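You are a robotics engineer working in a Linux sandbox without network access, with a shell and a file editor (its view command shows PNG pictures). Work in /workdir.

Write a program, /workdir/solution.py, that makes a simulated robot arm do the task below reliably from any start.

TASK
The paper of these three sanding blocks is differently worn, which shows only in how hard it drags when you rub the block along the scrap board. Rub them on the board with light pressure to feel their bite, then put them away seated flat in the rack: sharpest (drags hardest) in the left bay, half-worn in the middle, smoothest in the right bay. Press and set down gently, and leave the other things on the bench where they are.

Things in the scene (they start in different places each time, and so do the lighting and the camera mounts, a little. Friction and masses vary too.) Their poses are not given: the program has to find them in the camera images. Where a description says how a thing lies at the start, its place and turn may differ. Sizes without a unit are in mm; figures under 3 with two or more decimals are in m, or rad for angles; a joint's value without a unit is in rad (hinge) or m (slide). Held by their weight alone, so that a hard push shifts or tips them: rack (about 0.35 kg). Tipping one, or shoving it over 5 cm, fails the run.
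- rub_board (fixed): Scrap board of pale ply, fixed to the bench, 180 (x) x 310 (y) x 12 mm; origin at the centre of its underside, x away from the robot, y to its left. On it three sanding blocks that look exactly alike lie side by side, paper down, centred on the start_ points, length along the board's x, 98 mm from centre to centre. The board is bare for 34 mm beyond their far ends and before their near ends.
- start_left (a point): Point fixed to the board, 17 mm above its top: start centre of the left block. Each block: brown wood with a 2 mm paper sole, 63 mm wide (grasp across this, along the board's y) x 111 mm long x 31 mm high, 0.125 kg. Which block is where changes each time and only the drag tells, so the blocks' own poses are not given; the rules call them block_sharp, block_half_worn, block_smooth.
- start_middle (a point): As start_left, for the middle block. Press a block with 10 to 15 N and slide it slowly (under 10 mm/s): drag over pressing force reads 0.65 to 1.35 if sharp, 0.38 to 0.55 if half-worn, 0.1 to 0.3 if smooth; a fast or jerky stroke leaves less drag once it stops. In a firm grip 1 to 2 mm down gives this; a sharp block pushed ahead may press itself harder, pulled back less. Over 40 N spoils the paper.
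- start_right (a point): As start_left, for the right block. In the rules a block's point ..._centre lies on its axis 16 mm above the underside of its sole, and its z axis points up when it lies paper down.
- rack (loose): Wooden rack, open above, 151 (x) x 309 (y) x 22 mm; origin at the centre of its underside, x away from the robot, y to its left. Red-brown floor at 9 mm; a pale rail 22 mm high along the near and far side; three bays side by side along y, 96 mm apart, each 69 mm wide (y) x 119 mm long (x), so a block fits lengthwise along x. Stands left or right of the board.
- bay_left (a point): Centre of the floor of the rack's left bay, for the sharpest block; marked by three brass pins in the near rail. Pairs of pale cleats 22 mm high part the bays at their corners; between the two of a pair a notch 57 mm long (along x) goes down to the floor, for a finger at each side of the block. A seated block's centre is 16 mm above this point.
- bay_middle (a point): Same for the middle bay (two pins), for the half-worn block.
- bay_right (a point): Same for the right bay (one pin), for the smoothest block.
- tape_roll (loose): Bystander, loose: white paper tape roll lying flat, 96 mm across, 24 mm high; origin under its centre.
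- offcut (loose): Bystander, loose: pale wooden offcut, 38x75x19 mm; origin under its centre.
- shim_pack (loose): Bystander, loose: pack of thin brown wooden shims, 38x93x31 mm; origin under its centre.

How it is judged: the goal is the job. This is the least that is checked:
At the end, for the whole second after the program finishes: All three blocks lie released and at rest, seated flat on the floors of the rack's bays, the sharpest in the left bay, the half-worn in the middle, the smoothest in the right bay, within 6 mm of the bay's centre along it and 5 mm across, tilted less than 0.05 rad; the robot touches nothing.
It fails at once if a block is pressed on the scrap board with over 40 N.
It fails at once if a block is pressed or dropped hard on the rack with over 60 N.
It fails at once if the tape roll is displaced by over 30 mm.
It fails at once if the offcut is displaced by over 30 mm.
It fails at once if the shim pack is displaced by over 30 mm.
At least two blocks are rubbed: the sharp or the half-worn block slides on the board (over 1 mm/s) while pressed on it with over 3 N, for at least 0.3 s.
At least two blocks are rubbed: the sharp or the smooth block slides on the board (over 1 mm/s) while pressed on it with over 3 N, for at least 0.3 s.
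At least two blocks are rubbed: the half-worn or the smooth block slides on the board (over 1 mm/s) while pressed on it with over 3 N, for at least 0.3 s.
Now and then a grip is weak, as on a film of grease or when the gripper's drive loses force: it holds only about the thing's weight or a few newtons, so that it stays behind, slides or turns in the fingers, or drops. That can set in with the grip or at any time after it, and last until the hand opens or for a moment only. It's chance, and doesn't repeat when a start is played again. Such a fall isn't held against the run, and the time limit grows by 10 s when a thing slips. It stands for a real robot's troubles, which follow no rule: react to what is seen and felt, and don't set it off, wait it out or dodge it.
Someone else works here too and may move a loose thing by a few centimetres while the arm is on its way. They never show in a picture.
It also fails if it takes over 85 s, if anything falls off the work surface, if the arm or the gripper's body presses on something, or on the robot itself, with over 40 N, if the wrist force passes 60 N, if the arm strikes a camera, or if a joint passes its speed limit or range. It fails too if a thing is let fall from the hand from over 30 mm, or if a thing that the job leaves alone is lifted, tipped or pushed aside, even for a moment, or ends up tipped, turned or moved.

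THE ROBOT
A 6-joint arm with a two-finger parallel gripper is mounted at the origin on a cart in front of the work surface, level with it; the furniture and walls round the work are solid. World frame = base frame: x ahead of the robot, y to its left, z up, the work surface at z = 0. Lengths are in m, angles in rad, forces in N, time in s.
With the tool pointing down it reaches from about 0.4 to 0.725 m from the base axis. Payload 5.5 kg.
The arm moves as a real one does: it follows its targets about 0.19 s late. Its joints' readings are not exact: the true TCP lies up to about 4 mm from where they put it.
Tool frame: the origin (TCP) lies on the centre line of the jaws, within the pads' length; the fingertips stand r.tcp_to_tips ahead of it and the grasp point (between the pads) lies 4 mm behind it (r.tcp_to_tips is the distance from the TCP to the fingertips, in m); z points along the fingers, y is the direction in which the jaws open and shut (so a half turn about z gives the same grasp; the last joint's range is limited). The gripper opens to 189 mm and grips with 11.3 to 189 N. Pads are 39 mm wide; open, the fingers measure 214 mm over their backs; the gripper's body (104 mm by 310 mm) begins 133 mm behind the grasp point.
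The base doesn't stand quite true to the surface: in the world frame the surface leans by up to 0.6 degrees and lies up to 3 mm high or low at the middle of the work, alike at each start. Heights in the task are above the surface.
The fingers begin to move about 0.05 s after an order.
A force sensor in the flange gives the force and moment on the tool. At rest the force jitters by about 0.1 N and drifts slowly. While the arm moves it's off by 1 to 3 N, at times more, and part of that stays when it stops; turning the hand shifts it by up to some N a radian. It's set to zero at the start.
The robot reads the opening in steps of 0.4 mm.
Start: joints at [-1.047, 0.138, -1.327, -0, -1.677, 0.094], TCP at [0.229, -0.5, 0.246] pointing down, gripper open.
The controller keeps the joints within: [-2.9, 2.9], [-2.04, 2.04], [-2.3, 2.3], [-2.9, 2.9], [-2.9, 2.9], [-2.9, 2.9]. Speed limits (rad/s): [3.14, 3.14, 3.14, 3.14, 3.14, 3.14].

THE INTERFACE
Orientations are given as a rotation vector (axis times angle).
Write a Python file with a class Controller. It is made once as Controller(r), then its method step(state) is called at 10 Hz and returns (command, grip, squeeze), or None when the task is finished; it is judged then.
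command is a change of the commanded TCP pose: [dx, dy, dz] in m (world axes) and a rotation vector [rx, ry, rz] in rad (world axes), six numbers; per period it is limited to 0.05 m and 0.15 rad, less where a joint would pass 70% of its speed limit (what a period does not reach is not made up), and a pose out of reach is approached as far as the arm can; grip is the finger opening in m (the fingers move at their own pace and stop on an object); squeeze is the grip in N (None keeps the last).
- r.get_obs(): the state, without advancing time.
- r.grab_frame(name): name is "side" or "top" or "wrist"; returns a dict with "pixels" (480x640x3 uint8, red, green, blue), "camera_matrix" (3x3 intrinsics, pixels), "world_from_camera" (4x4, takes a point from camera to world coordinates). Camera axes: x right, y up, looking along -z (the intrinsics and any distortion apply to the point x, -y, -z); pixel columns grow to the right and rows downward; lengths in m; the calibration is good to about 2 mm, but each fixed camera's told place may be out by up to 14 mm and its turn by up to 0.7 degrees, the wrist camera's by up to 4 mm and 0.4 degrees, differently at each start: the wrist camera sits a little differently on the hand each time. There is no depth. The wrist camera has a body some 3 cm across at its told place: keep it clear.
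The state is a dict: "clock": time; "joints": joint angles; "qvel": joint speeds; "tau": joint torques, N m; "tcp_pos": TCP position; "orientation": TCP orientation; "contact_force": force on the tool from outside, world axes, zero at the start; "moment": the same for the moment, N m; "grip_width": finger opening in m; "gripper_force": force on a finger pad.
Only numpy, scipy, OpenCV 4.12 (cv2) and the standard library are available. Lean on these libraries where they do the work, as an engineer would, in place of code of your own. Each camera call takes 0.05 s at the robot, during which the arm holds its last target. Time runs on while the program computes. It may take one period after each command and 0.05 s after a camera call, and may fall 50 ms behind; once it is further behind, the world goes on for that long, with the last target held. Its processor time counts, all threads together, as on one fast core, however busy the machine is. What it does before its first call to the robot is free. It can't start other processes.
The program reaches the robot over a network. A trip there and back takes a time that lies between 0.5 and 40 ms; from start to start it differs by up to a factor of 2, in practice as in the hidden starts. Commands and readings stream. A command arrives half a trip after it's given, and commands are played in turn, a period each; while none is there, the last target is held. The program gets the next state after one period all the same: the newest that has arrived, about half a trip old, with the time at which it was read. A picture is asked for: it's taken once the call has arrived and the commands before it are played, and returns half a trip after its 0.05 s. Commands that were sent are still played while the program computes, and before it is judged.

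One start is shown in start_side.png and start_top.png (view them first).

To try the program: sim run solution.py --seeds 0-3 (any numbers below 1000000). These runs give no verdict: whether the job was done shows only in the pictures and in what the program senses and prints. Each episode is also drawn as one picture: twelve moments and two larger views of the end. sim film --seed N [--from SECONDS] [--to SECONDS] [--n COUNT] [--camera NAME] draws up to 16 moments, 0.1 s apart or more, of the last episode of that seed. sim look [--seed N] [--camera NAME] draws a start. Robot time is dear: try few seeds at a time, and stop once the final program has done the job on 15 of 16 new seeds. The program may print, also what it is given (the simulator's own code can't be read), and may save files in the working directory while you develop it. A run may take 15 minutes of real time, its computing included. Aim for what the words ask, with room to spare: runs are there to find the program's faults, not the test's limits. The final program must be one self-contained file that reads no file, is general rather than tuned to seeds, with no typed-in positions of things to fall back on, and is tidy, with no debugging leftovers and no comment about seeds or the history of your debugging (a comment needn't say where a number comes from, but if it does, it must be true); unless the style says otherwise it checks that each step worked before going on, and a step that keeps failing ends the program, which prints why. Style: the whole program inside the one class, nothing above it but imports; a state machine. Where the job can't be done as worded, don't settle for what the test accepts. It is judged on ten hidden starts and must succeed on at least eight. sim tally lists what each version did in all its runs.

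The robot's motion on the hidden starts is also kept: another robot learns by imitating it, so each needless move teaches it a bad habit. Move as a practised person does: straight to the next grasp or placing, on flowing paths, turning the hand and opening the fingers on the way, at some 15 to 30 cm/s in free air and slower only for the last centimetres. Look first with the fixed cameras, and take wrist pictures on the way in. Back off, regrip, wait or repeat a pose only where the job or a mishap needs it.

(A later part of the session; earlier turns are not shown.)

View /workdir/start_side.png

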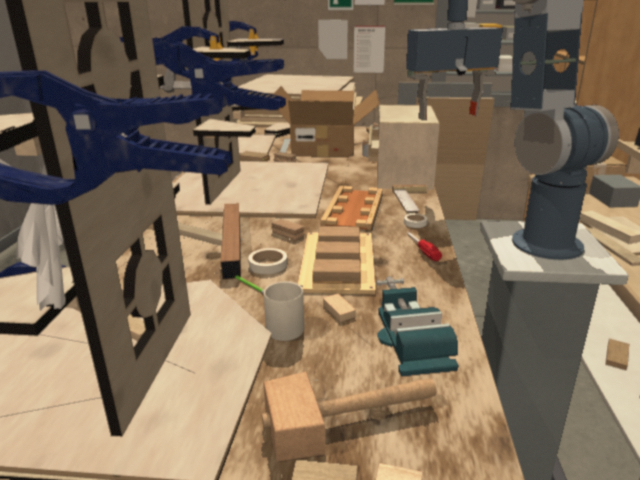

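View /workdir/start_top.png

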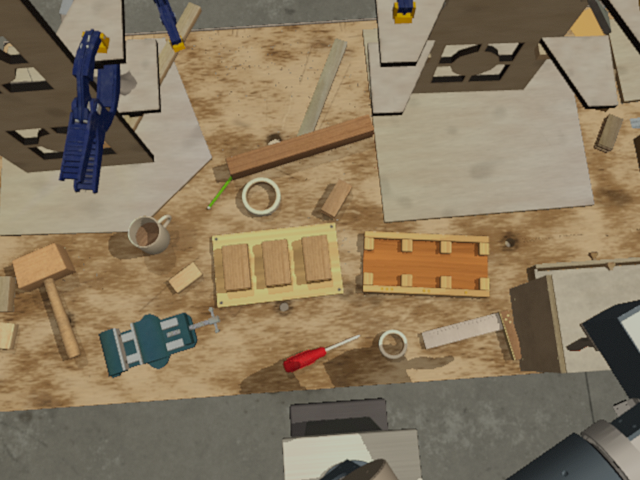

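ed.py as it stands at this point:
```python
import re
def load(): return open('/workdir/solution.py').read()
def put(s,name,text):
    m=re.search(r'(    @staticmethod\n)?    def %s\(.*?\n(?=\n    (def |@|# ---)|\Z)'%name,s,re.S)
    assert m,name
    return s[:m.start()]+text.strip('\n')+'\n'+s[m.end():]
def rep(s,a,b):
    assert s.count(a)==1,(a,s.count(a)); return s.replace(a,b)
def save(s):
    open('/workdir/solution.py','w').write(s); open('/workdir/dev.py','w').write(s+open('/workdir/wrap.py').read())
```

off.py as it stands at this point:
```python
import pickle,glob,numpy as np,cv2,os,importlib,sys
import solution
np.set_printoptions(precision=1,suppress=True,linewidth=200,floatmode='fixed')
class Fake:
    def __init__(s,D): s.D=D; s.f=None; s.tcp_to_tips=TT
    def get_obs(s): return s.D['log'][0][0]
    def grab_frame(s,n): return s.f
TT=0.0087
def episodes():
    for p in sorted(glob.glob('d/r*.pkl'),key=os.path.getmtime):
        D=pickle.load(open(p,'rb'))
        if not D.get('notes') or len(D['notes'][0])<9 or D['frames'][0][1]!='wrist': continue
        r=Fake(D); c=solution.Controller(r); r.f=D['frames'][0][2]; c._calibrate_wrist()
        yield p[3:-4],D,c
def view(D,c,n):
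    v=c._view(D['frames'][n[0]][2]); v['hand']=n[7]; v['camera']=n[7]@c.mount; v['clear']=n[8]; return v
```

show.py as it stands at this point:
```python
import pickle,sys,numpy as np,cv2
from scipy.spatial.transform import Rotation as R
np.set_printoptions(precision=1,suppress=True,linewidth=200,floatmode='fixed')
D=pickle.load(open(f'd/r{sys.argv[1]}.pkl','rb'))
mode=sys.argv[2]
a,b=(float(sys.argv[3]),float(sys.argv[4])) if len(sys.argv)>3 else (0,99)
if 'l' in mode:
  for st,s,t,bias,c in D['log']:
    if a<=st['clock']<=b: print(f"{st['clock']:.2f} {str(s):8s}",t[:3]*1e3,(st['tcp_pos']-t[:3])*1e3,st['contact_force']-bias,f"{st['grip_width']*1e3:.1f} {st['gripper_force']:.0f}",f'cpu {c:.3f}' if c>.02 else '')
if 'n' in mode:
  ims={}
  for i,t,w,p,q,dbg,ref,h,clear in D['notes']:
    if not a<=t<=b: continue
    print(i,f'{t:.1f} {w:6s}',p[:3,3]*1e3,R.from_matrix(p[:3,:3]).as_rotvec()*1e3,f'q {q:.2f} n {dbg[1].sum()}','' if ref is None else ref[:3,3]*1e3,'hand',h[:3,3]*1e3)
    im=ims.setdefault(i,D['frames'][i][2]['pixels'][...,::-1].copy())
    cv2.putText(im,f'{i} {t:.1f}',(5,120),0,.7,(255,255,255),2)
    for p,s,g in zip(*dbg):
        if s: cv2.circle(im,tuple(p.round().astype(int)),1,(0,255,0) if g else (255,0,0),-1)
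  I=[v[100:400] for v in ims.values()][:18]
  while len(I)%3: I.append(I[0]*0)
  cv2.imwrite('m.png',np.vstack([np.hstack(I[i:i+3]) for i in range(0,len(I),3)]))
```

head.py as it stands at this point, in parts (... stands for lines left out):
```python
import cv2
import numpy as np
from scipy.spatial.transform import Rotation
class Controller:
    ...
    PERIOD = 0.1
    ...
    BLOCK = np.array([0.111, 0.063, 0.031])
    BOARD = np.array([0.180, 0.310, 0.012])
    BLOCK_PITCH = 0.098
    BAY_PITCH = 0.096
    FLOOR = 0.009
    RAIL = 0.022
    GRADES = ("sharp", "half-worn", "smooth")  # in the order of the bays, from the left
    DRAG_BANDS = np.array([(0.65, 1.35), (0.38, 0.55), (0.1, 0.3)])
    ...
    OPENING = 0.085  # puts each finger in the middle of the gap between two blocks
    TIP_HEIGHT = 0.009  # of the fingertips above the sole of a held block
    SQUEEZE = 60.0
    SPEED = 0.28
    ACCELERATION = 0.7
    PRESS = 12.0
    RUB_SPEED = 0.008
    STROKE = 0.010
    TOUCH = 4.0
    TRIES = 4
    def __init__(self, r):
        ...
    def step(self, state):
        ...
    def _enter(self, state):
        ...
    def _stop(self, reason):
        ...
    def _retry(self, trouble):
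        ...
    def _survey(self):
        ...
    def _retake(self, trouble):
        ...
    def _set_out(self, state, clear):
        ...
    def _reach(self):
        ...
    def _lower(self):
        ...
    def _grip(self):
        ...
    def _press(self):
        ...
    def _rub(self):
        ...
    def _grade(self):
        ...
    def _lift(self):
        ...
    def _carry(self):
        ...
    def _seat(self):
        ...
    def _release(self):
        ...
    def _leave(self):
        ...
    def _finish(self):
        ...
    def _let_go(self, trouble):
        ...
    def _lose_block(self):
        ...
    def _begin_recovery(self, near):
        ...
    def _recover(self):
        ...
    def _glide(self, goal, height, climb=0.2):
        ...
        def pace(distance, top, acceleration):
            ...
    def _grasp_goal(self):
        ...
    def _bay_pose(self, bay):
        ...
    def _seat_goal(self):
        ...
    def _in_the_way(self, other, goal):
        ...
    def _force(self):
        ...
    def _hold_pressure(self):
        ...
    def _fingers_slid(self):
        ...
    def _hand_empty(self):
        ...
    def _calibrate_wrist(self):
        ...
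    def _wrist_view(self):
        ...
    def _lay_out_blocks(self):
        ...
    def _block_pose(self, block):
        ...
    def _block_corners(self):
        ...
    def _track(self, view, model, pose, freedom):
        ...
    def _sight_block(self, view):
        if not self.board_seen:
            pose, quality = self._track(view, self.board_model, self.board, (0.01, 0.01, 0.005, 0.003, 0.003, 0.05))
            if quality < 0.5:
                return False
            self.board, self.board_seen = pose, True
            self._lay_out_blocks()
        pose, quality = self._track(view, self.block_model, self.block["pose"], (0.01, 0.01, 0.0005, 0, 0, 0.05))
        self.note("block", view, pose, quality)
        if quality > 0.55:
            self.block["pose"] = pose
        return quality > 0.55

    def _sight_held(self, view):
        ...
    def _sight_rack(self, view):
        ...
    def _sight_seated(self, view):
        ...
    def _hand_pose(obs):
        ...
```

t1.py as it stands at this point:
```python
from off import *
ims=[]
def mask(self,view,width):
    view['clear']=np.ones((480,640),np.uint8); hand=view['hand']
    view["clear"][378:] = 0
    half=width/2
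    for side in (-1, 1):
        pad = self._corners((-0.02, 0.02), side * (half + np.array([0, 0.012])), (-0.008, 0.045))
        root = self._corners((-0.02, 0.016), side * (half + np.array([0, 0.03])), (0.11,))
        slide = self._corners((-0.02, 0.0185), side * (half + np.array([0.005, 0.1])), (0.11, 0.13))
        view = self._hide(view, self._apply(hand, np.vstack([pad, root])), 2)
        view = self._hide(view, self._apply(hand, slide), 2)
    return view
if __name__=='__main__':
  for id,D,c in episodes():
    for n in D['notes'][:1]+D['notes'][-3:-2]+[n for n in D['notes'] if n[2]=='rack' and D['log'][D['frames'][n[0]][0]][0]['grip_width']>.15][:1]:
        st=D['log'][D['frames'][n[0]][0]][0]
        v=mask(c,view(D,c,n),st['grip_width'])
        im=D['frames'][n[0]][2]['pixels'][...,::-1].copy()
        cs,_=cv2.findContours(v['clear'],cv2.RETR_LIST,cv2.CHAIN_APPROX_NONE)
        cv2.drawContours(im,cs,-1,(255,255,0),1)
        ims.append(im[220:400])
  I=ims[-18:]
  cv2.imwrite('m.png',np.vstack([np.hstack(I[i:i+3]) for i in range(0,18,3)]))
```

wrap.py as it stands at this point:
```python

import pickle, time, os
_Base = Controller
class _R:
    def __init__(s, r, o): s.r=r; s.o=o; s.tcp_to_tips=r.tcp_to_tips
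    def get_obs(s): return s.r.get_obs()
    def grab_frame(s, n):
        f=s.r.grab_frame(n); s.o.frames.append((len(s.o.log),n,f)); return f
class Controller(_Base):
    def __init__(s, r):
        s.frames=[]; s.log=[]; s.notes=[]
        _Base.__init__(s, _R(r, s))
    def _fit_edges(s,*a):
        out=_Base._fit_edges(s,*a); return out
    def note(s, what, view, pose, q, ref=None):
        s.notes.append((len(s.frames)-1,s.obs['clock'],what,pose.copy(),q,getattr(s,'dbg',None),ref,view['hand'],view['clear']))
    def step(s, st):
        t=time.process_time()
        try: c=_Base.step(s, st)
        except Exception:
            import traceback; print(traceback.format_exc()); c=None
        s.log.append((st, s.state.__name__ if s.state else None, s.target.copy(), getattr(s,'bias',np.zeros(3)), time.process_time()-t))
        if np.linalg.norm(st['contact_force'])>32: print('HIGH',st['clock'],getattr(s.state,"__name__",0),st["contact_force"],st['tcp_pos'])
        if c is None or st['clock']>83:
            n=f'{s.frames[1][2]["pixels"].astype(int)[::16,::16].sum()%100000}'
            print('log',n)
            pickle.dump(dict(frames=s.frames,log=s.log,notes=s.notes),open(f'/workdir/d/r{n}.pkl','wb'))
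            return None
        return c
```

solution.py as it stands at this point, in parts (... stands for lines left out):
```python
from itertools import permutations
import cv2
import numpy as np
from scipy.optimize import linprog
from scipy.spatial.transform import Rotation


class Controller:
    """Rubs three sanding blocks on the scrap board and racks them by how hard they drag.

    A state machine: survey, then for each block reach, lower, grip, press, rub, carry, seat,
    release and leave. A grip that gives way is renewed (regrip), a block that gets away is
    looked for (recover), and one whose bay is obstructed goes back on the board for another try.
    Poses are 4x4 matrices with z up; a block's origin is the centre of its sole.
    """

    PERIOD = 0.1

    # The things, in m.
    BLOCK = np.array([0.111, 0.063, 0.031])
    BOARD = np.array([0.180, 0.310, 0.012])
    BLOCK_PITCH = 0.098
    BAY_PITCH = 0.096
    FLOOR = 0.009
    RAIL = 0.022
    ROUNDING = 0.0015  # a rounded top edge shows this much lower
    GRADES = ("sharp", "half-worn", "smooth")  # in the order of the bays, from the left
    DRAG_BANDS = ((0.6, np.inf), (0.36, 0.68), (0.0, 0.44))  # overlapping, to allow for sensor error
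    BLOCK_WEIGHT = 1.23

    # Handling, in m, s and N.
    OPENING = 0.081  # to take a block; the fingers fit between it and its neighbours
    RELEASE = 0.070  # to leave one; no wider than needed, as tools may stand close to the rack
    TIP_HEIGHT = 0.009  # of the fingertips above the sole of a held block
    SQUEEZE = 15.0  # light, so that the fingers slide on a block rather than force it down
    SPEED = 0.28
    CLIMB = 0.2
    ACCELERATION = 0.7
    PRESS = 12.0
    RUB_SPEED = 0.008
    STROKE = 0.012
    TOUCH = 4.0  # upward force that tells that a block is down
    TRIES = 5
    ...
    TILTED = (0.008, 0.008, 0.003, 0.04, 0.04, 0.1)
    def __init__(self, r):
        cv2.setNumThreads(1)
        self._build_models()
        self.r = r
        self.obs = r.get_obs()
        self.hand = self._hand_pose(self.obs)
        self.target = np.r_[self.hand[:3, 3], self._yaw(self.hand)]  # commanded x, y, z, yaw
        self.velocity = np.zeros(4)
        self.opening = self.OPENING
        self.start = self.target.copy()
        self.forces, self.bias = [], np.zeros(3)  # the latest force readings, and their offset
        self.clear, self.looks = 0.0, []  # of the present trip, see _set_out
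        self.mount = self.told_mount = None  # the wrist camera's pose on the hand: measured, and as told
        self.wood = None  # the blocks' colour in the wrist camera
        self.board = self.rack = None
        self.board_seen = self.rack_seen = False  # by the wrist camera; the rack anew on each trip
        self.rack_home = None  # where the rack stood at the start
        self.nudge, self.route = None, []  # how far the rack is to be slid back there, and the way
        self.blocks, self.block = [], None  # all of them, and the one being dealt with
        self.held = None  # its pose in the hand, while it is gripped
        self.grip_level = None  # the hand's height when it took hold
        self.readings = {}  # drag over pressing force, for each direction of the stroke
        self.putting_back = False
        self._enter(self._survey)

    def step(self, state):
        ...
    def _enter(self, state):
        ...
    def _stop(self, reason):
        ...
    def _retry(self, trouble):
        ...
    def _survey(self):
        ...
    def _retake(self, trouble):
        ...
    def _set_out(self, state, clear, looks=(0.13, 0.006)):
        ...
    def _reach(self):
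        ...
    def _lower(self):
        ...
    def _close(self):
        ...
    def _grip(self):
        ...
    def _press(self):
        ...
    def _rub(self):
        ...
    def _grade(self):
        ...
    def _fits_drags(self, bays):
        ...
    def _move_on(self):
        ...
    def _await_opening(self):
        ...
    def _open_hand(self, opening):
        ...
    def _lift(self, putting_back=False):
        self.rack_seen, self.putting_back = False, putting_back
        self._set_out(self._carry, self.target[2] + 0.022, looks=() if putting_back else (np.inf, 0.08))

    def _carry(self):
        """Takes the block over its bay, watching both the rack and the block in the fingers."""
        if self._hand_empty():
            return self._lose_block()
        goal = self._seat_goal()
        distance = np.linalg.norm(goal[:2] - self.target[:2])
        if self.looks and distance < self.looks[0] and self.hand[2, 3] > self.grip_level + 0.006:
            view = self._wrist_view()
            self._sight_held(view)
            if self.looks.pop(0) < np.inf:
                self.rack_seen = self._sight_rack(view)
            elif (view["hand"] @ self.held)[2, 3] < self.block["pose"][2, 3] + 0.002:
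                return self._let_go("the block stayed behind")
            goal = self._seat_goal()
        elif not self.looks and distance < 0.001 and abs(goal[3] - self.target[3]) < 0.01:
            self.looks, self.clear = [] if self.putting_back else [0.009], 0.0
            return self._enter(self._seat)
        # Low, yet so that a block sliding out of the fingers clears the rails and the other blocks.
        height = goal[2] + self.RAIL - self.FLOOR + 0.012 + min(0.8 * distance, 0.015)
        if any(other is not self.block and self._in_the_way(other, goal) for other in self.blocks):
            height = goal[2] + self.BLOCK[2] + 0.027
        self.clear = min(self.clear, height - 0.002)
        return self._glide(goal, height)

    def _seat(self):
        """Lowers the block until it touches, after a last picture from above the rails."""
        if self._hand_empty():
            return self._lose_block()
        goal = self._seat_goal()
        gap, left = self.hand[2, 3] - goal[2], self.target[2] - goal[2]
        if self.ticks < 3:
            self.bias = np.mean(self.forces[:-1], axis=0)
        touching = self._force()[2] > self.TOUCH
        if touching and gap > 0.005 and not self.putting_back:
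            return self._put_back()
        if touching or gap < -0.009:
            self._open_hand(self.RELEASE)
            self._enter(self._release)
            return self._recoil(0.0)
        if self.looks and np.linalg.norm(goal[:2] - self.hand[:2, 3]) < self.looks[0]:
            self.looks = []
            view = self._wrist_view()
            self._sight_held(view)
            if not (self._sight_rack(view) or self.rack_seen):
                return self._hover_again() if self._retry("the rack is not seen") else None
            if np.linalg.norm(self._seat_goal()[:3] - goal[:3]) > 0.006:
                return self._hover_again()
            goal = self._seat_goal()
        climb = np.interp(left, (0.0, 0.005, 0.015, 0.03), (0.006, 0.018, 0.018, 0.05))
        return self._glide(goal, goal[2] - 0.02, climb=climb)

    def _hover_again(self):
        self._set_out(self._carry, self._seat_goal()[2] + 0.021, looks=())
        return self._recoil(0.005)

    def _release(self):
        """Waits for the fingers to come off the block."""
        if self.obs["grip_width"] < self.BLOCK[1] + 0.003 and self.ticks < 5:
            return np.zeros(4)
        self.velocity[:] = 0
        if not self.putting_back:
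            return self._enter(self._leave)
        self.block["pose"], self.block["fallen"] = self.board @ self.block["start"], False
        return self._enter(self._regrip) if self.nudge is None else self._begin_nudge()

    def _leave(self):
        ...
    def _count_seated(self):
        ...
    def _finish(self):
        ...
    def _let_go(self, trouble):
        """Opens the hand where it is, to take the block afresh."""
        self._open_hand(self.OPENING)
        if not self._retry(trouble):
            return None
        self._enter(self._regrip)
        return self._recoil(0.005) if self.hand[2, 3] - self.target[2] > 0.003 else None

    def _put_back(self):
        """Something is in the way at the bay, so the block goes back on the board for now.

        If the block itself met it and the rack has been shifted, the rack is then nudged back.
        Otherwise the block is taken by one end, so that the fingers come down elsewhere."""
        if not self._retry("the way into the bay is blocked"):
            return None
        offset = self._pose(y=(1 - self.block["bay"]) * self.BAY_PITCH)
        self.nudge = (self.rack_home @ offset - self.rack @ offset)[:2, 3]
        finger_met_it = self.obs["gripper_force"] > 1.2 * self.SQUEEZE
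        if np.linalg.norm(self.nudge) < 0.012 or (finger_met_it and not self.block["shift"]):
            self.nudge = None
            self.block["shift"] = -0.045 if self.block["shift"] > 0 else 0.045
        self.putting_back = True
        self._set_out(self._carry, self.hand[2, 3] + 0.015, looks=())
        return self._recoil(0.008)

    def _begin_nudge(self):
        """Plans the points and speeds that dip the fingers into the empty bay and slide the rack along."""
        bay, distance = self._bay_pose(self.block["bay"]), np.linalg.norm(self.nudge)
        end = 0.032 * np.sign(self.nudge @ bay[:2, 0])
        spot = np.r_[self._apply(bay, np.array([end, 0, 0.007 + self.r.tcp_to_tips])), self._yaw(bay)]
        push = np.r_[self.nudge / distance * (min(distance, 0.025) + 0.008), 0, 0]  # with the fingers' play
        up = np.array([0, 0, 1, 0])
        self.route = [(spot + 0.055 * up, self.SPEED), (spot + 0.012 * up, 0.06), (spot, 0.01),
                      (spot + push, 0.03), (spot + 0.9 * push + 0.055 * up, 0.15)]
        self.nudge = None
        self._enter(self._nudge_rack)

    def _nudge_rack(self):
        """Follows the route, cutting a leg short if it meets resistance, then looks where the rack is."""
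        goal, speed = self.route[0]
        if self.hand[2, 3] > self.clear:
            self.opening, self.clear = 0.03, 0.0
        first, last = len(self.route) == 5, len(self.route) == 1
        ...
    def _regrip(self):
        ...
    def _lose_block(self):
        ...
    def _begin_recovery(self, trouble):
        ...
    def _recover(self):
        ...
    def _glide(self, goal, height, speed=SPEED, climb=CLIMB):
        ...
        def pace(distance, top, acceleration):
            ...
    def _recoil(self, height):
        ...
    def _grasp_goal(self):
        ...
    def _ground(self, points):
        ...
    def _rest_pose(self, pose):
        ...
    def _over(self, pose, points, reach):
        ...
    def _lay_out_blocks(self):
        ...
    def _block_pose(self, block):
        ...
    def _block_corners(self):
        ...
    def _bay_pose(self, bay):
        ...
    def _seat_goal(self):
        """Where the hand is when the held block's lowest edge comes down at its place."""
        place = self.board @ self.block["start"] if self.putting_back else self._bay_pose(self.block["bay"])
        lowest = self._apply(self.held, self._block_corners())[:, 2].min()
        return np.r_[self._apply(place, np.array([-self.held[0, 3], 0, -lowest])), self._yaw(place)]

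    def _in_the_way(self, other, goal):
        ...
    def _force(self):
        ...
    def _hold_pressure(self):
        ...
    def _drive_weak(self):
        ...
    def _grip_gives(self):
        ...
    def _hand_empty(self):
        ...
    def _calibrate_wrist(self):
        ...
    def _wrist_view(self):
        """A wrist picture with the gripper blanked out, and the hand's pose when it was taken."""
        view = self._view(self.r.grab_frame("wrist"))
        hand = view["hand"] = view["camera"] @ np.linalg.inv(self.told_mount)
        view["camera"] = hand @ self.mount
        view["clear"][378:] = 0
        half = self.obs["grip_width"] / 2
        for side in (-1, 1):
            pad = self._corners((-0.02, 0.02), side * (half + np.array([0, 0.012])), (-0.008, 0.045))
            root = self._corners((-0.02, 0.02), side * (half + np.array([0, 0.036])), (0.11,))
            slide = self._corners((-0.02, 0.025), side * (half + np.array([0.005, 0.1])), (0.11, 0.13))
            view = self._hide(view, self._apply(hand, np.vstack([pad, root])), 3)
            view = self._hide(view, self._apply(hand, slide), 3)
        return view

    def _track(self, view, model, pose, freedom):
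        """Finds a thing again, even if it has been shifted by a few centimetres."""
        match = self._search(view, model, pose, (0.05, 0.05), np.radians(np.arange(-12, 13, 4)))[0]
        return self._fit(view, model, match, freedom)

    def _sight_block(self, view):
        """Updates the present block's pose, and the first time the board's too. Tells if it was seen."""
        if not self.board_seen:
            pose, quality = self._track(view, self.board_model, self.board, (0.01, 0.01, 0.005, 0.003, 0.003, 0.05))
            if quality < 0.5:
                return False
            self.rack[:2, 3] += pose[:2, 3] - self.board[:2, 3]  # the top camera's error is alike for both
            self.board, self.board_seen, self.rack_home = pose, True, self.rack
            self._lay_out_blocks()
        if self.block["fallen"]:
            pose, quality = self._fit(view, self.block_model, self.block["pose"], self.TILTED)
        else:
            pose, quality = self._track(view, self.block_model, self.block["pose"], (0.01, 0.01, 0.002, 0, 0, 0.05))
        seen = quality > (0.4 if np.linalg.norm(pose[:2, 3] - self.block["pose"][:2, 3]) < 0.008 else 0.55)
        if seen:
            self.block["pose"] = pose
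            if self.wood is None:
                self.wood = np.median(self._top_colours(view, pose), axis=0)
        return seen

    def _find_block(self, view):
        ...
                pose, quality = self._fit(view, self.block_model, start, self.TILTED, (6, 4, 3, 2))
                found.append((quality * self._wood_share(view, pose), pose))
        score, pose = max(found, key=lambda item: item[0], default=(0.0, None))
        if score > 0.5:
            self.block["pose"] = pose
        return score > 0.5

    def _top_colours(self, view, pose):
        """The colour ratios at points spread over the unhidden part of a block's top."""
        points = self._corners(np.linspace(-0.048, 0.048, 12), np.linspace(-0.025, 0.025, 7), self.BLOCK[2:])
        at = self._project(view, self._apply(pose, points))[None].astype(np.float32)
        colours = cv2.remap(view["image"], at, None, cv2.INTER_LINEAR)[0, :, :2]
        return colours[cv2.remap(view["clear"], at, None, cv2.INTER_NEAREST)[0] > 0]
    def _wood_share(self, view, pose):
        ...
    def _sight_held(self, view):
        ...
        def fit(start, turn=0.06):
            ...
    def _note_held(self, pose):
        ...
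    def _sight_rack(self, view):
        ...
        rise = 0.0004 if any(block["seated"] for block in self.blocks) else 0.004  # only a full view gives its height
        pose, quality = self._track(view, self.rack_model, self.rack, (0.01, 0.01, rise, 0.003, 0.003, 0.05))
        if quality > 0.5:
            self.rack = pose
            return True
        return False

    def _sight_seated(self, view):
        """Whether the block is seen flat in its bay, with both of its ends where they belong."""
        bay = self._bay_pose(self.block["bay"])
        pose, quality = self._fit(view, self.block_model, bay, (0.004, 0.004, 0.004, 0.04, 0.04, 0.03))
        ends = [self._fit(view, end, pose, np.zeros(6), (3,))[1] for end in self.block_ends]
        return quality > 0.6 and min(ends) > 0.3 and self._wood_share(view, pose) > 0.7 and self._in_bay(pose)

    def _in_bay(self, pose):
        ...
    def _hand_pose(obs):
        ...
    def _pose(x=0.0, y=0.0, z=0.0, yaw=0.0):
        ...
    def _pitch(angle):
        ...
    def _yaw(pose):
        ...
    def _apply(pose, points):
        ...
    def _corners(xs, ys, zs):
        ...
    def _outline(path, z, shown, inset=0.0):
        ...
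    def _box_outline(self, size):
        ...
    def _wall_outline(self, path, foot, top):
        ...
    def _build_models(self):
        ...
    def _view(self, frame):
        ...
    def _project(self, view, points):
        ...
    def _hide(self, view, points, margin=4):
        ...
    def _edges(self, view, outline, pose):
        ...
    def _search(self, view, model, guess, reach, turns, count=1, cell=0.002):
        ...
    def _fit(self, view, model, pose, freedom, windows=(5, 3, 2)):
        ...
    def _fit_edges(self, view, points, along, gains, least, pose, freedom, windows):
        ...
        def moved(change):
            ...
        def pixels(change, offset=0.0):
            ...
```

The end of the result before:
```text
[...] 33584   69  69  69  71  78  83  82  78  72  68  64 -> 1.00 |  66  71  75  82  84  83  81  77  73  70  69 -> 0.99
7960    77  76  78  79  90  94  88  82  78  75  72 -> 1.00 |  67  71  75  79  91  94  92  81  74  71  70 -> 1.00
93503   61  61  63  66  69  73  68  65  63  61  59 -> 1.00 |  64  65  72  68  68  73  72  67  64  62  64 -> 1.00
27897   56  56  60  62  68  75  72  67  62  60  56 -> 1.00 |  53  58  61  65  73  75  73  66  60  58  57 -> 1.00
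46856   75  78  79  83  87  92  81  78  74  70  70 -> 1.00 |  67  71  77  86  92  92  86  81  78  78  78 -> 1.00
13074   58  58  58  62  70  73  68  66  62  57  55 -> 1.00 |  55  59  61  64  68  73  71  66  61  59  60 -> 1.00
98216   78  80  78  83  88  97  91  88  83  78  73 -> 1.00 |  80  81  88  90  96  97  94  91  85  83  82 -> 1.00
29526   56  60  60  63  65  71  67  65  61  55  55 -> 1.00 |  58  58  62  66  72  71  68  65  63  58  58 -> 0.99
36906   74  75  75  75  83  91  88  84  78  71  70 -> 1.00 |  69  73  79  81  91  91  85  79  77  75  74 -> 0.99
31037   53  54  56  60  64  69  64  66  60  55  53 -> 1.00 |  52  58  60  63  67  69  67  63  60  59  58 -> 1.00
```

```bash
cd /workdir && cat > e.py <<'EOF'
from ed import *
import re
s=load()
s=rep(s,'''    release and leave. A grip that gives way is renewed (regrip), a block that gets away is
    looked for (recover), and one whose bay is obstructed goes back on the board for another try.
''','''    release and leave. A grip that gives way is renewed (regrip), a block that gets away is
    looked for (recover), and a rack that stands under a tool is drawn clear of it (slide_rack).
''')
s=rep(s,'''        self.rack_home = None  # where the rack stood at the start
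        self.nudge, self.route = None, []  # how far the rack is to be slid back there, and the way
''','''        self.slide, self.slide_goal = 0.0, None  # how far the rack must go to its left, and the hand's goal then
''')
s=rep(s,"self.board, self.board_seen, self.rack_home = pose, True, self.rack","self.board, self.board_seen = pose, True")
s=rep(s,"self.rack_seen, self.putting_back = False, putting_back","self.rack_seen, self.putting_back, self.slide = False, putting_back, 0.0")
s=rep(s,"    TRIES = 5\n","    LONGEST_SLIDE = 0.03  # of the rack, to get a bay out from under something\n    TRIES = 5\n")
s=put(s,'_seat','''
    def _seat(self):
        """Lowers the block until it touches, after a last picture from above the rails."""
        if self._hand_empty():
            return self._lose_block()
        goal = self._seat_goal()
        gap, left = self.hand[2, 3] - goal[2], self.target[2] - goal[2]
        braking = self.ticks < 3  # the force readings are at their worst then
        if braking:
            self.bias = np.mean(self.forces[:-1], axis=0)
        touching = self._force()[2] > self.TOUCH * (2 if braking else 1)
        if touching and gap > 0.018 and not self.putting_back:
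            return self._put_back()
        if touching and gap > 0.005 and not self.putting_back:
            return self._hover_again() if self._retry("the block came down on the rim of the bay") else None
        if touching or gap < -0.009:
            return self._begin_slide() if self.slide else self._begin_release()
        if self.looks and np.linalg.norm(goal[:2] - self.hand[:2, 3]) < self.looks[0]:
            self.looks = []
            view = self._wrist_view()
            self._sight_held(view)
            if not (self._sight_bay(view) or self.rack_seen):
                return self._hover_again() if self._retry("the rack is not seen") else None
            if np.linalg.norm(self._seat_goal()[:3] - goal[:3]) > 0.006:
                return self._hover_again()
            goal = self._seat_goal()
        climb = np.interp(left, (0.0, 0.005, 0.015, 0.03), (0.006, 0.018, 0.018, 0.05))
        return self._glide(goal, goal[2] - 0.02, climb=climb)
''')
s=rep(s,"self.rack_seen = self._sight_rack(view)","self.rack_seen = self._sight_bay(view)")
s=put(s,'_release','''
    def _begin_release(self):
        self._open_hand(self.RELEASE)
        self._enter(self._release)
        return self._recoil(0.0)

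    def _release(self):
        """Waits for the fingers to come off the block."""
        if self.obs["grip_width"] < self.BLOCK[1] + 0.003 and self.ticks < 5:
            return np.zeros(4)
        self.velocity[:] = 0
        if not self.putting_back:
            return self._enter(self._leave)
        self.block["pose"], self.block["fallen"] = self.board @ self.block["start"], False
        return self._enter(self._regrip)
''')
s=put(s,'_put_back','''
    def _put_back(self):
        """Something unseen is over the bay: the block goes back on the board, to be taken by one end."""
        if not self._retry("the way into the bay is blocked"):
            return None
        self.block["shift"] = -0.045 if self.block["shift"] > 0 else 0.045
        self.putting_back, self.slide = True, 0.0
        self._set_out(self._carry, self.hand[2, 3] + 0.015, looks=())
        return self._recoil(0.008)
''')
s=put(s,'_begin_nudge','''
    def _begin_slide(self):
        travel = self.slide + np.sign(self.slide) * self.BAY_PLAY
        self.slide_goal = np.r_[self.target[:2] + travel * self.rack[:2, 1], self.hand[2, 3] + 0.003, self.target[3]]
        print(f"{self.obs['clock']:.1f} s: something overhangs a bay; sliding the rack {abs(self.slide) * 1e3:.0f} mm.")
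        self._enter(self._slide_rack)
        return self._recoil(0.002)
''')
s=put(s,'_nudge_rack','''
    def _slide_rack(self):
        """Draws the rack along with the block, held just off the middle bay's floor; stops if it resists."""
        if self._hand_empty():
            return self._lose_block()
        rest = self.slide_goal[:2] - self.hand[:2, 3]
        if abs(rest @ self.rack[:2, 1]) > 0.002 and np.linalg.norm(self._force()[:2]) < 12 and self.ticks < 20:
            return self._glide(self.slide_goal, self.slide_goal[2], speed=0.04)
        self.rack = self.rack @ self._pose(y=self.slide - rest @ self.rack[:2, 1])
        self.slide, self.slides_left = 0.0, self.slides_left - 1
        if self.block["bay"] != 1:
            return self._hover_again()
        return self._set_out(self._seat, 0.0, looks=(0.002,))
''')
s=rep(s,"        self.blocks, self.block = [], None","        self.slides_left = 1\n        self.blocks, self.block = [], None")
s=s.replace("self.slides_left = 1","self.rack_slid = False  # it is slid once at most").replace("self.slide, self.slides_left = 0.0, self.slides_left - 1","self.slide, self.rack_slid = 0.0, True")
s=rep(s,"    FLOOR = 0.009\n","    BAY_PLAY = 0.003  # at each side of a block\n    FLOOR = 0.009\n")
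s=rep(s,'''        place = self.board @ self.block["start"] if self.putting_back else self._bay_pose(self.block["bay"])
''','''        bay = 1 if self.slide else self.block["bay"]
        place = self.board @ self.block["start"] if self.putting_back else self._bay_pose(bay)
''')
s=rep(s,"(-0.02, 0.02), side * (half + np.array([0, 0.036])), (0.11,)","(-0.02, 0.016), side * (half + np.array([0, 0.03])), (0.11,)")
s=rep(s,"(-0.02, 0.025), side","(-0.02, 0.0175), side")
s=rep(s,"np.vstack([pad, root])), 3)","np.vstack([pad, root])), 2)")
s=rep(s,"self._apply(hand, slide), 3)","self._apply(hand, carriage), 2)")
s=rep(s,"            slide = self._corners(","            carriage = self._corners(")
s=put(s,'_track','''
    def _track(self, view, model, pose, freedom):
        """Finds a thing again: where it was, unless it fits clearly better a few centimetres from there."""
        match = self._search(view, model, pose, (0.05, 0.05), np.radians(np.arange(-12, 13, 4)))[0]
        stayed, shifted = (self._fit(view, model, start, freedom) for start in (pose, match))
        return shifted if shifted[1] > stayed[1] + 0.02 else stayed
''')
s=rep(s,"    def _sight_seated(self, view):",'''    def _sight_bay(self, view):
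        """Updates the rack's pose, and plans a slide if something overhangs an outer bay. Tells if it was seen.

        The slide needs a block in the middle bay, so the middle block also does it on behalf of the others."""
        if not self._sight_rack(view):
            return False
        filled = [block["bay"] for block in self.blocks if block["seated"]]
        for bay in (0, 2):
            if self.block["bay"] in (1, bay) and not (self.rack_slid or bay in filled or 1 in filled):
                slide = (bay - 1) * min(self._overhang(view, bay), self.LONGEST_SLIDE)
                self.slide = max(self.slide, slide, key=abs)
        return True

    def _overhang(self, view, bay):
        """How far an outer bay must move inwards to have no bare metal where the block and the outer finger pass."""
        points = self._corners(np.arange(-0.06, 0.061, 0.002), np.arange(0.01, 0.055, 0.002), (0.026,))
        inside = np.where(np.abs(points[:, 0]) < 0.025, 0.055, 0.037) - points[:, 1]
        colours, seen = self._colours(view, self._apply(self._bay_pose(bay), points * (1, 1 - bay, 1)))
        grey = seen & np.all((colours - self.wood) * (-1, 1) > (0.15, 0.28), axis=1)
        depths = np.sort(inside[grey & (inside > 0)])
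        return depths[-3] + 0.005 if len(depths) > 12 else 0.0

    def _sight_seated(self, view):''')
s=put(s,'_top_colours','''
    def _colours(self, view, points):
        """The colour ratios at points in the world, and which of the points are unhidden."""
        at = self._project(view, points)[None].astype(np.float32)
        return (cv2.remap(view["image"], at, None, cv2.INTER_LINEAR)[0, :, :2],
                cv2.remap(view["clear"], at, None, cv2.INTER_NEAREST)[0] > 0)

    def _top_colours(self, view, pose):
        """The colour ratios at points spread over the unhidden part of a block's top."""
        points = self._corners(np.linspace(-0.048, 0.048, 12), np.linspace(-0.025, 0.025, 7), self.BLOCK[2:])
        colours, seen = self._colours(view, self._apply(pose, points))
        return colours[seen]
''')
open('solution.py','w').write(s)
EOF
python e.py; awk 'length>120{print FILENAME": "FNR" "length}' solution.py; grep -n "nudge\|route\|rack_home" solution.py
cat > t4.py <<'EOF'
from off import *
for id,D,c in episodes():
    n=[n for n in D['notes'] if n[2]=='block'][0]
    c.wood=np.median(c._top_colours(view(D,c,n),n[3]),axis=0)
    out=[]
    for n in [n for n in D['notes'] if n[2]=='rack' and n[4]>.5]:
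        c.r.f=D['frames'][n[0]][2]; c.obs=D['log'][D['frames'][n[0]][0]][0]
        v=c._wrist_view(); c.rack=n[3]
        out.append('%2.0f,%-2.0f'%(c._overhang(v,0)*1e3,c._overhang(v,2)*1e3))
    print(f'{id:6s}',' | '.join(out))
EOF
python t4.py
```

```text
90995   0,0  |  0,0  |  0,0  |  0,0  |  0,0  |  0,0 
82082   0,0  |  0,0  |  0,0  |  0,0  |  0,0  |  0,0 
22221   0,0  |  0,0  |  0,0  |  0,0  |  0,0  |  0,0 
22343   0,0  |  0,0  |  0,0  |  0,0  |  0,0  |  0,0  |  0,0 
51747   0,0  |  0,0  |  0,0  |  0,0  |  0,0  |  0,0 
22558   0,0  |  0,0  |  0,0  |  0,0  |  0,0  |  0,0  |  0,0 
26119   0,0  |  0,0  |  0,0  |  0,0  |  0,0  |  0,0 
36024   0,0  |  0,0  |  0,0  |  0,0  |  0,0  |  0,0 
50680   0,0  |  0,0  |  0,0  |  0,0  |  0,0  |  0,0  |  0,0 
83348   0,0  |  0,0  |  0,0  |  0,0  |  0,0  |  0,0  |  0,0 
29021   0,0  |  0,0  |  0,0  |  0,0  |  0,0  |  0,0 
7543    0,0  |  0,0  |  0,0  |  0,0  |  0,0  |  0,0 
6612    0,0  |  0,0  |  0,0  |  0,0  |  0,0  |  0,0  |  0,0 
27201  12,0  |  0,0  |  0,0  |  0,0  |  0,0  | 10,0 
81542   0,0  |  0,0  |  0,0  |  0,0  |  0,0  |  0,0  |  0,0  |  0,0 
33584   0,0  |  0,0  |  0,0  |  0,0  |  0,0  |  0,0  |  0,0  |  0,0  |  0,0 
7960    0,0  |  0,0  |  0,0  |  0,0  |  0,0  |  0,0  |  0,0  |  0,0 
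93503   0,0  |  0,0  |  0,0  |  0,0  |  0,0  |  0,0  |  0,0  |  0,0 
27897   0,0  |  0,0  |  0,0  |  0,0  |  0,0  |  0,0  |  0,0  |  0,0  |  0,0 
46856   0,0  |  0,0  |  0,0  |  0,0  |  0,0  |  0,0  |  0,0  |  0,0  |  0,0 
13074  18,0  |  0,0  | 18,0  |  0,0  | 16,0  | 18,0  | 16,0  |  0,0  | 16,0 
98216   0,0  | 12,0  |  0,0  |  0,0  |  0,0  |  0,0  |  0,0  |  0,0  |  0,0 
29526   0,0  |  0,0  |  0,0  |  0,0  |  0,0  |  0,0  |  0,0  |  0,0 
36906   0,0  |  0,0  |  0,0  |  0,0  |  0,0  |  0,0  |  0,0  |  0,0 
31037  32,0  | 24,0  | 18,0  | 34,0  | 24,0  | 20,0  | 34,0
```

```bash
cd /workdir && cat > t5.py <<'EOF'
from off import *
def ov(self,view,bay,z):
        points = self._corners(np.arange(-0.062, 0.063, 0.002), np.arange(0.01, 0.055, 0.002), (z,))
        inside = np.where(np.abs(points[:, 0]) < 0.025, 0.055, 0.039) - points[:, 1]
        colours, seen = self._colours(view, self._apply(self._bay_pose(bay), points * (1, 1 - bay, 1)))
        grey = seen & np.all((colours - self.wood) * (-1, 1) > (0.12, 0.24), axis=1)
        d = np.sort(inside[grey & (inside > 0)])
        return f'{len(d)}/{d[-3]*1e3:.0f}' if len(d)>2 else '-'
for id,D,c in episodes():
    n=[n for n in D['notes'] if n[2]=='block'][0]
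    c.wood=np.median(c._top_colours(view(D,c,n),n[3]),axis=0)
    for z in (.026,.03):
      out=[]
      for n in [n for n in D['notes'] if n[2]=='rack' and n[4]>.5]:
        c.r.f=D['frames'][n[0]][2]; c.obs=D['log'][D['frames'][n[0]][0]][0]
        v=c._wrist_view(); c.rack=n[3]
        out.append(ov(c,v,0,z)+','+ov(c,v,2,z))
      if any(o!='-,-' for o in out): print(f'{id:6s}',z,' | '.join(out))
EOF
python t5.py
```

```text
22221  0.026 -,- | -,- | -,- | -,- | -,- | 3/9,-
22221  0.03 -,- | -,- | -,- | -,- | -,- | 3/11,-
22558  0.026 -,- | -,- | -,- | -,3/5 | -,- | -,- | -,-
83348  0.026 -,- | -,- | -,- | -,- | -,- | -,3/1 | -,-
27201  0.026 56/7,- | 12/5,- | -,- | -,- | -,- | 45/5,-
27201  0.03 99/19,- | 14/5,- | -,- | -,- | -,- | 76/15,-
93503  0.026 -,- | -,- | -,- | -,- | -,- | 5/1,- | -,- | -,-
93503  0.03 -,- | -,- | -,- | 6/5,- | -,- | 13/7,- | -,- | -,-
27897  0.03 15/3,- | -,- | -,- | 4/1,- | -,- | -,- | -,- | -,- | -,-
13074  0.026 102/13,- | 3/1,- | 99/13,- | -,- | 79/11,- | 71/13,- | 84/13,- | -,- | 19/13,-
13074  0.03 139/17,- | 7/1,- | 125/17,- | 3/7,- | 86/11,- | 84/17,- | 114/15,- | -,- | 17/17,-
98216  0.026 -,- | 32/9,- | 12/7,- | 12/5,- | 7/3,- | -,- | -,- | -,- | -,-
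98216  0.03 -,- | 42/13,- | 15/11,- | 16/7,- | 10/5,- | 4/1,- | -,- | -,- | -,-
29526  0.026 -,- | -,- | -,- | -,- | -,- | -,5/1 | -,- | -,-
29526  0.03 -,- | -,- | -,- | -,- | -,- | -,11/5 | -,- | -,-
31037  0.026 211/29,- | 77/21,- | 34/13,- | 198/29,- | 76/21,- | 41/15,- | 197/29,-
31037  0.03 223/31,- | 78/23,- | 46/15,- | 208/31,- | 80/23,- | 41/15,- | 203/31,-
```

```bash
cd /workdir && cat > e.py <<'EOF'
from ed import *
s=load()
s=put(s,'_overhang','''
    def _overhang(self, view, bay):
        """How far an outer bay must move inwards, with room to spare, to get out from under bare metal.

        Looks for grey where the block and the outer finger pass, a little above the rails."""
        points = self._corners(np.arange(-0.062, 0.063, 0.002), np.arange(0.01, 0.055, 0.002), (0.028,))
        inside = np.where(np.abs(points[:, 0]) < 0.025, 0.055, 0.039) - points[:, 1]
        colours, seen = self._colours(view, self._apply(self._bay_pose(bay), points * (1, 1 - bay, 1)))
        grey = seen & np.all((colours - self.wood) * (-1, 1) > (0.12, 0.24), axis=1)
        depths = np.sort(inside[grey & (inside > 0)])
        return depths[-3] + 0.008 if len(depths) > 8 else 0.0
''')
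open('solution.py','w').write(s)
EOF
python e.py
cat > wrap2.py <<'EOF'

import pickle, time
_Base = Controller
class _R:
    def __init__(s, r, o): s.r=r; s.o=o; s.tcp_to_tips=r.tcp_to_tips
    def get_obs(s): return s.r.get_obs()
    def grab_frame(s, n):
        f=s.r.grab_frame(n); s.o.frames.append((len(s.o.log),n,f)); return f
class Controller(_Base):
    def __init__(s, r):
        s.frames=[]; s.log=[]; s.notes=[]
        _Base.__init__(s, _R(r, s))
    def _sight_rack(s,v):
        ok=_Base._sight_rack(s,v); s.notes.append((s.obs['clock'],ok,s.rack.copy())); return ok
    def step(s, st):
        t=time.process_time()
        try: c=_Base.step(s, st)
        except Exception:
            import traceback; print(traceback.format_exc()); c=None
        s.log.append((st, s.state.__name__ if s.state else None, s.target.copy(), s.bias, time.process_time()-t))
        if c is None or st['clock']>83:
            n=f'{s.frames[1][2]["pixels"].astype(int)[::16,::16].sum()%100000}'
            print('log',n,' '.join(f'{t:.0f}s:{p[0,3]*1e3:.0f},{p[1,3]*1e3:.0f}'+('' if ok else '?') for t,ok,p in s.notes))
            pickle.dump(dict(frames=s.frames,log=s.log,notes=[]),open(f'/workdir/d/rn{n}.pkl','wb'))
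            return None
        return c
EOF
cat solution.py wrap2.py > dev.py; sim run dev.py --seeds 100,27,20 | grep -v drawn
```

```text
seed 100: stopped at 16.23 s: the force at the wrist passed 60 N (16.23 s, 0.12 s of it while the program computed)
  peaks (forces smoothed over 0.04 s; joint_speed as a share of its limit): {'wrist_N': 61.95, 'joint_speed': 0.18}
  printed:
    7.4 s: drag 0.84.
    13.4 s: something overhangs a bay; sliding the rack 30 mm.
seed 27: ran (40.23 s, 0.12 s of it while the program computed)
  peaks (forces smoothed over 0.04 s; joint_speed as a share of its limit): {'wrist_N': 19.88, 'joint_speed': 0.18}; upsets: ['rack was moved 32 mm at 2.8 s']
  printed:
    7.5 s: drag 0.32.
    11.8 s: the smooth block is in its bay.
    18.2 s: drag 0.44.
    22.7 s: something overhangs a bay; sliding the rack 19 mm.
    25.2 s: the half-worn block is in its bay.
    32.2 s: drag 0.68.
    38.4 s: the sharp block is in its bay.
    All three blocks are in their bays.
    log 98216 8s:505,174 9s:506,175 20s:506,175 21s:506,176 24s:505,157 34s:505,157 35s:505,158
seed 20: ran (41.28 s, 0.2 s of it while the program computed)
  peaks (forces smoothed over 0.04 s; joint_speed as a share of its limit): {'wrist_N': 21.16, 'joint_speed': 0.19}; upsets: ['rack was moved 26 mm at 2.7 s']
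  printed:
    7.4 s: drag 0.79.
    12.1 s: something overhangs a bay; sliding the rack 23 mm.
    16.8 s: the sharp block is in its bay.
    23.7 s: drag 0.49.
    28.1 s: the half-worn block is in its bay.
    35.0 s: drag 0.34.
    39.5 s: the smooth block is in its bay.
    All three blocks are in their bays.
    log 13074 9s:445,154 10s:446,154 14s:445,146 14s:445,146 25s:445,146 26s:445,146 37s:445,145 37s:445,145
3 run
```

```bash
cd /workdir && python show.py n13074 l 8.5 17.2; sim film --seed 100 --from 9 --to 16.2 --n 12 --camera wrist
```

```text
8.51 _carry   [480.2  63.7  66.7] [ 18.6 -86.1   4.4] [-0.5 -0.6 -2.4] 63.3 15 
8.61 _carry   [476.1  91.4  66.7] [ 18.6 -86.2   4.4] [-0.7  0.3 -2.4] 63.3 15 
8.71 _carry   [471.9 119.1  66.7] [ 18.6 -86.0   4.4] [-0.4 -0.2 -2.0] 63.3 15 
8.81 _carry   [467.8 146.8  66.7] [ 18.5 -85.8   4.4] [-2.2 -0.8 -1.2] 63.3 15 
8.91 _carry   [463.8 173.8  66.7] [ 18.1 -85.0   4.4] [-2.6  0.7  1.3] 63.3 15 
9.01 _carry   [458.8 193.9  70.8] [ 17.1 -77.9  -0.4] [-0.1  1.4  0.3] 63.3 15 cpu 0.054
9.19 _carry   [453.6 207.0  70.8] [ 12.7 -47.5  -2.2] [-0.6  3.5 -1.2] 63.3 15 
9.29 _carry   [448.9 213.1  70.8] [ 14.4 -38.4  -1.2] [ 0.5  1.2 -1.2] 63.3 15 
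9.39 _carry   [445.0 212.2  70.8] [ 14.2 -22.1   0.7] [-0.7  2.8  1.5] 63.3 15 
9.49 _carry   [442.5 204.5  70.8] [12.1 -2.2  1.3] [-0.2  2.6 -0.6] 63.3 15 
9.59 _carry   [442.0 190.1  70.8] [ 9.0 19.1  1.3] [-1.3  1.8 -2.5] 63.3 15 
9.69 _carry   [443.6 173.6  70.8] [ 5.9 36.8  2.8] [ 2.2 -0.5  0.7] 63.3 15 
9.79 _carry   [444.7 161.9  70.8] [ 1.1 42.6  2.3] [-2.8  3.0 -0.2] 63.3 15 
9.89 _carry   [445.3 155.2  63.8] [-1.0 36.5  8.6] [-0.7  0.3 -0.4] 63.3 15 
9.99 _carry   [445.5 153.9  57.7] [-0.9 23.3 14.3] [-0.4 -0.2 -0.5] 63.3 15 
10.09 _seat    [445.5 153.9  53.4] [-1.9 10.8 16.4] [ 0.2 -3.2  0.4] 63.3 15 
10.19 _seat    [445.6 154.1  50.0] [-1.7  3.4 14.6] [ 0.6  1.1 -2.3] 63.3 15 cpu 0.084
10.38 _seat    [445.6 154.1  47.1] [ 0.1  0.1 10.6] [0.6 0.5 1.9] 63.3 15 
10.47 _seat    [445.6 154.1  44.9] [ 0.3 -0.1 10.2] [-0.4  1.2  0.4] 63.3 15 
10.57 _seat    [445.6 154.1  43.1] [ 0.3 -0.1  8.6] [0.8 0.5 0.8] 63.3 15 
10.68 _seat    [445.6 154.1  41.3] [0.0 0.2 7.3] [-0.5  1.4 -0.2] 63.3 15 
10.78 _seat    [445.6 154.1  39.5] [-0.1  0.1  6.5] [-0.1  1.5  0.5] 63.3 15 
10.88 _seat    [445.6 154.1  37.7] [-0.1  0.1  6.2] [-0.5  1.2  0.7] 63.3 15 
10.97 _seat    [445.6 154.1  35.9] [-0.1  0.1  6.1] [-0.3  1.6 -0.2] 63.3 15 
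11.07 _seat    [445.6 154.1  34.1] [-0.1  0.1  6.0] [-1.1  0.4  0.3] 63.3 15 
11.18 _seat    [445.6 154.1  32.6] [-0.1  0.1  5.7] [-0.4  1.4  1.3] 63.3 15 
11.28 _seat    [445.6 154.1  31.4] [-0.1  0.1  5.1] [-0.6  1.5  1.4] 63.3 15 
11.38 _seat    [445.6 154.1  30.5] [-0.1  0.1  4.3] [0.6 1.4 0.9] 63.3 15 
11.47 _seat    [445.6 154.1  29.8] [-0.1  0.1  3.4] [0.3 0.8 0.4] 63.3 15 
11.57 _seat    [445.6 154.1  29.2] [-0.1  0.1  2.8] [0.2 1.0 0.9] 63.3 15 
11.68 _seat    [445.6 154.1  28.6] [-0.1 -0.1  2.5] [0.4 2.4 0.4] 63.3 15 
11.78 _seat    [445.6 154.1  28.0] [-0.0 -0.1  2.3] [0.1 1.9 0.4] 63.3 15 
11.88 _seat    [445.6 154.1  27.4] [-0.0 -0.1  2.3] [0.2 2.0 0.2] 63.3 15 
11.97 _seat    [445.6 154.1  26.8] [-0.0 -0.1  2.3] [-0.4  1.4  0.8] 63.3 15 
12.07 _slide_rack [445.6 154.1  30.9] [ 0.0 -0.1 -2.0] [-2.3 -0.5 14.9] 63.3 15 
12.18 _slide_rack [446.1 150.1  31.9] [-0.4  3.9 -3.1] [-4.5 -4.4 17.7] 63.3 15 
12.28 _slide_rack [446.6 146.1  31.9] [-0.9  7.8 -3.1] [-4.7 -4.0 19.0] 63.3 15 
12.38 _carry   [446.9 144.1  33.8] [-0.9  9.3 -5.0] [-4.7 12.4 15.1] 63.3 15 
12.47 _carry   [446.9 144.1  42.7] [ -0.2   6.4 -13.6] [-0.2  2.3 -1.6] 63.3 15 
12.57 _carry   [446.9 144.1  56.9] [ -0.2   3.1 -26.4] [ 0.1  3.2 -2.0] 63.3 15 
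12.68 _carry   [446.0 151.1  66.2] [ -1.2  -6.7 -33.1] [ 1.6  3.1 -1.6] 63.3 15 
12.78 _carry   [444.3 165.0  70.4] [ -2.0 -22.5 -30.3] [-0.8  2.1 -2.9] 63.3 15 
12.88 _carry   [441.7 185.8  70.4] [  2.3 -41.9 -18.1] [ 0.5 -1.0 -0.7] 63.3 15 
12.97 _carry   [438.9 208.8  70.4] [  6.0 -57.6  -8.2] [ 0.4 -1.5  2.4] 63.3 15 
13.07 _carry   [436.7 226.9  70.4] [  8.1 -61.4  -1.3] [1.0 0.2 2.6] 63.3 15 
13.18 _carry   [435.0 240.2  70.4] [  8.0 -55.6   1.3] [ 0.1  1.8 -0.2] 63.3 15 
13.28 _carry   [434.0 248.6  65.0] [  6.6 -44.0   7.5] [-0.2  2.5  0.9] 63.3 15 
13.38 _carry   [433.6 251.6  58.8] [  4.6 -29.4  13.9] [-0.1  2.3  0.7] 63.3 15 
13.47 _seat    [433.6 251.6  54.1] [  1.7 -16.4  16.8] [1.0 1.3 1.9] 63.3 15 
13.57 _carry   [433.6 251.6  71.0] [-0.2 -7.8 -5.0] [-0.4  0.6 -1.2] 63.3 15 cpu 0.080
13.77 _carry   [433.3 244.6  81.0] [  2.1   7.2 -21.8] [ 0.7 -1.1 -2.4] 63.3 15 
13.87 _carry   [433.2 241.6  83.9] [  1.3  10.2 -24.6] [ 0.2  0.3 -5.5] 63.3 15 
13.97 _seat    [433.2 241.6  79.8] [ -1.3   8.0 -13.2] [-1.7 -1.4  1.5] 63.3 15 cpu 0.053
14.15 _seat    [433.2 241.6  74.8] [-0.9  2.9  5.6] [ 0.1 -0.7  2.1] 63.3 15 
14.25 _seat    [433.2 241.6  69.8] [-0.3  1.6 12.2] [ 0.1 -0.2  2.1] 63.3 15 
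14.35 _seat    [433.2 241.6  64.8] [ 0.4  1.2 17.2] [-0.3 -0.1  1.4] 63.3 15 
14.45 _seat    [433.2 241.6  59.8] [ 2.8  2.4 20.4] [1.0 0.5 3.2] 63.3 15 
14.55 _seat    [433.2 241.6  54.8] [ 2.3  1.9 20.0] [-0.1 -0.2  1.3] 63.3 15 
14.65 _seat    [433.2 241.6  50.7] [ 1.4  1.1 17.7] [-0.0 -0.9  2.0] 63.3 15 
14.75 _seat    [433.2 241.6  47.4] [ 0.7  0.6 14.8] [ 1.6 -0.2  2.1] 63.3 15 
14.85 _seat    [433.2 241.6  44.8] [ 0.3  0.3 12.0] [-0.7 -0.5  2.2] 63.3 15 
14.95 _seat    [433.2 241.6  42.8] [0.1 0.1 9.5] [ 0.5 -0.8  1.9] 63.3 15 
15.05 _seat    [433.2 241.6  41.0] [0.0 0.1 7.7] [ 0.9 -0.1  1.8] 63.3 15 
15.15 _seat    [433.2 241.6  39.2] [-0.0  0.0  6.7] [ 0.2 -0.9  2.1] 63.3 15 
15.25 _seat    [433.2 241.6  37.4] [-0.1  0.0  6.3] [ 0.2 -1.3  1.7] 63.3 15 
15.35 _seat    [433.2 241.6  35.6] [-0.1  0.0  6.1] [ 0.1 -0.4  2.5] 63.3 15 
15.45 _seat    [433.2 241.6  33.8] [-0.1  0.0  6.0] [ 0.3 -0.2  2.2] 63.3 15 
15.55 _seat    [433.2 241.6  32.0] [-0.1  0.0  6.0] [-0.2 -0.1  1.5] 63.3 15 
15.65 _seat    [433.2 241.6  30.6] [-0.1 -0.0  5.6] [ 0.5 -0.2  1.4] 63.3 15 
15.75 _seat    [433.2 241.6  29.6] [-0.1 -0.0  4.8] [ 0.1 -0.9  2.3] 63.3 15 
15.85 _seat    [433.2 241.6  28.8] [-0.1 -0.0  3.9] [ 0.6 -0.4  2.2] 63.3 15 
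15.95 _seat    [433.2 241.6  28.2] [-0.1 -0.0  3.1] [ 0.4 -0.4  2.4] 63.3 15 
16.05 _seat    [433.2 241.6  27.6] [ 0.1 -0.3  2.7] [ 0.5 -0.3  2.0] 63.3 15 
16.15 _seat    [433.2 241.6  27.0] [ 0.2 -0.3  2.4] [ 0.3 -0.1  2.3] 63.3 15 
16.25 _release [433.2 241.6  29.3] [ 0.2 -0.3  0.0] [-1.1 -2.6 18.0] 63.3 15 
16.35 _release [433.2 241.6  29.3] [ 0.3 -0.3 -0.3] [ 2.6 -0.2  4.4] 64.5 0 
16.45 _leave   [433.2 241.6  36.3] [ 0.5 -0.2 -7.9] [ 0.7 -0.8  3.7] 69.3 0 
16.55 _leave   [433.2 241.6  50.3] [  0.5  -0.2 -21.9] [ 0.8 -1.2  2.9] 70.0 0 
16.65 _leave   [433.2 241.6  66.0] [ -0.8  -1.1 -37.5] [2.2 1.5 1.2] 70.0 0 
16.75 _reach   [434.5 234.7  79.8] [ -5.3   3.5 -46.6] [-1.3 -0.8 -0.7] 70.0 0 
16.93 _reach   [437.1 221.0  88.8] [ -5.1  19.3 -31.4] [ 1.7 -1.7  4.6] 70.0 0 
17.03 _reach   [441.0 200.3  92.4] [ -8.1  38.4 -25.5] [0.1 2.5 3.1] 70.0 0 
17.13 _reach   [446.3 172.8  92.4] [-11.5  59.1 -14.7] [-0.3  1.6  3.6] 71.2 0 
picture: /workdir/pics/part_5_100.png
```

View /workdir/pics/part_5_100.png

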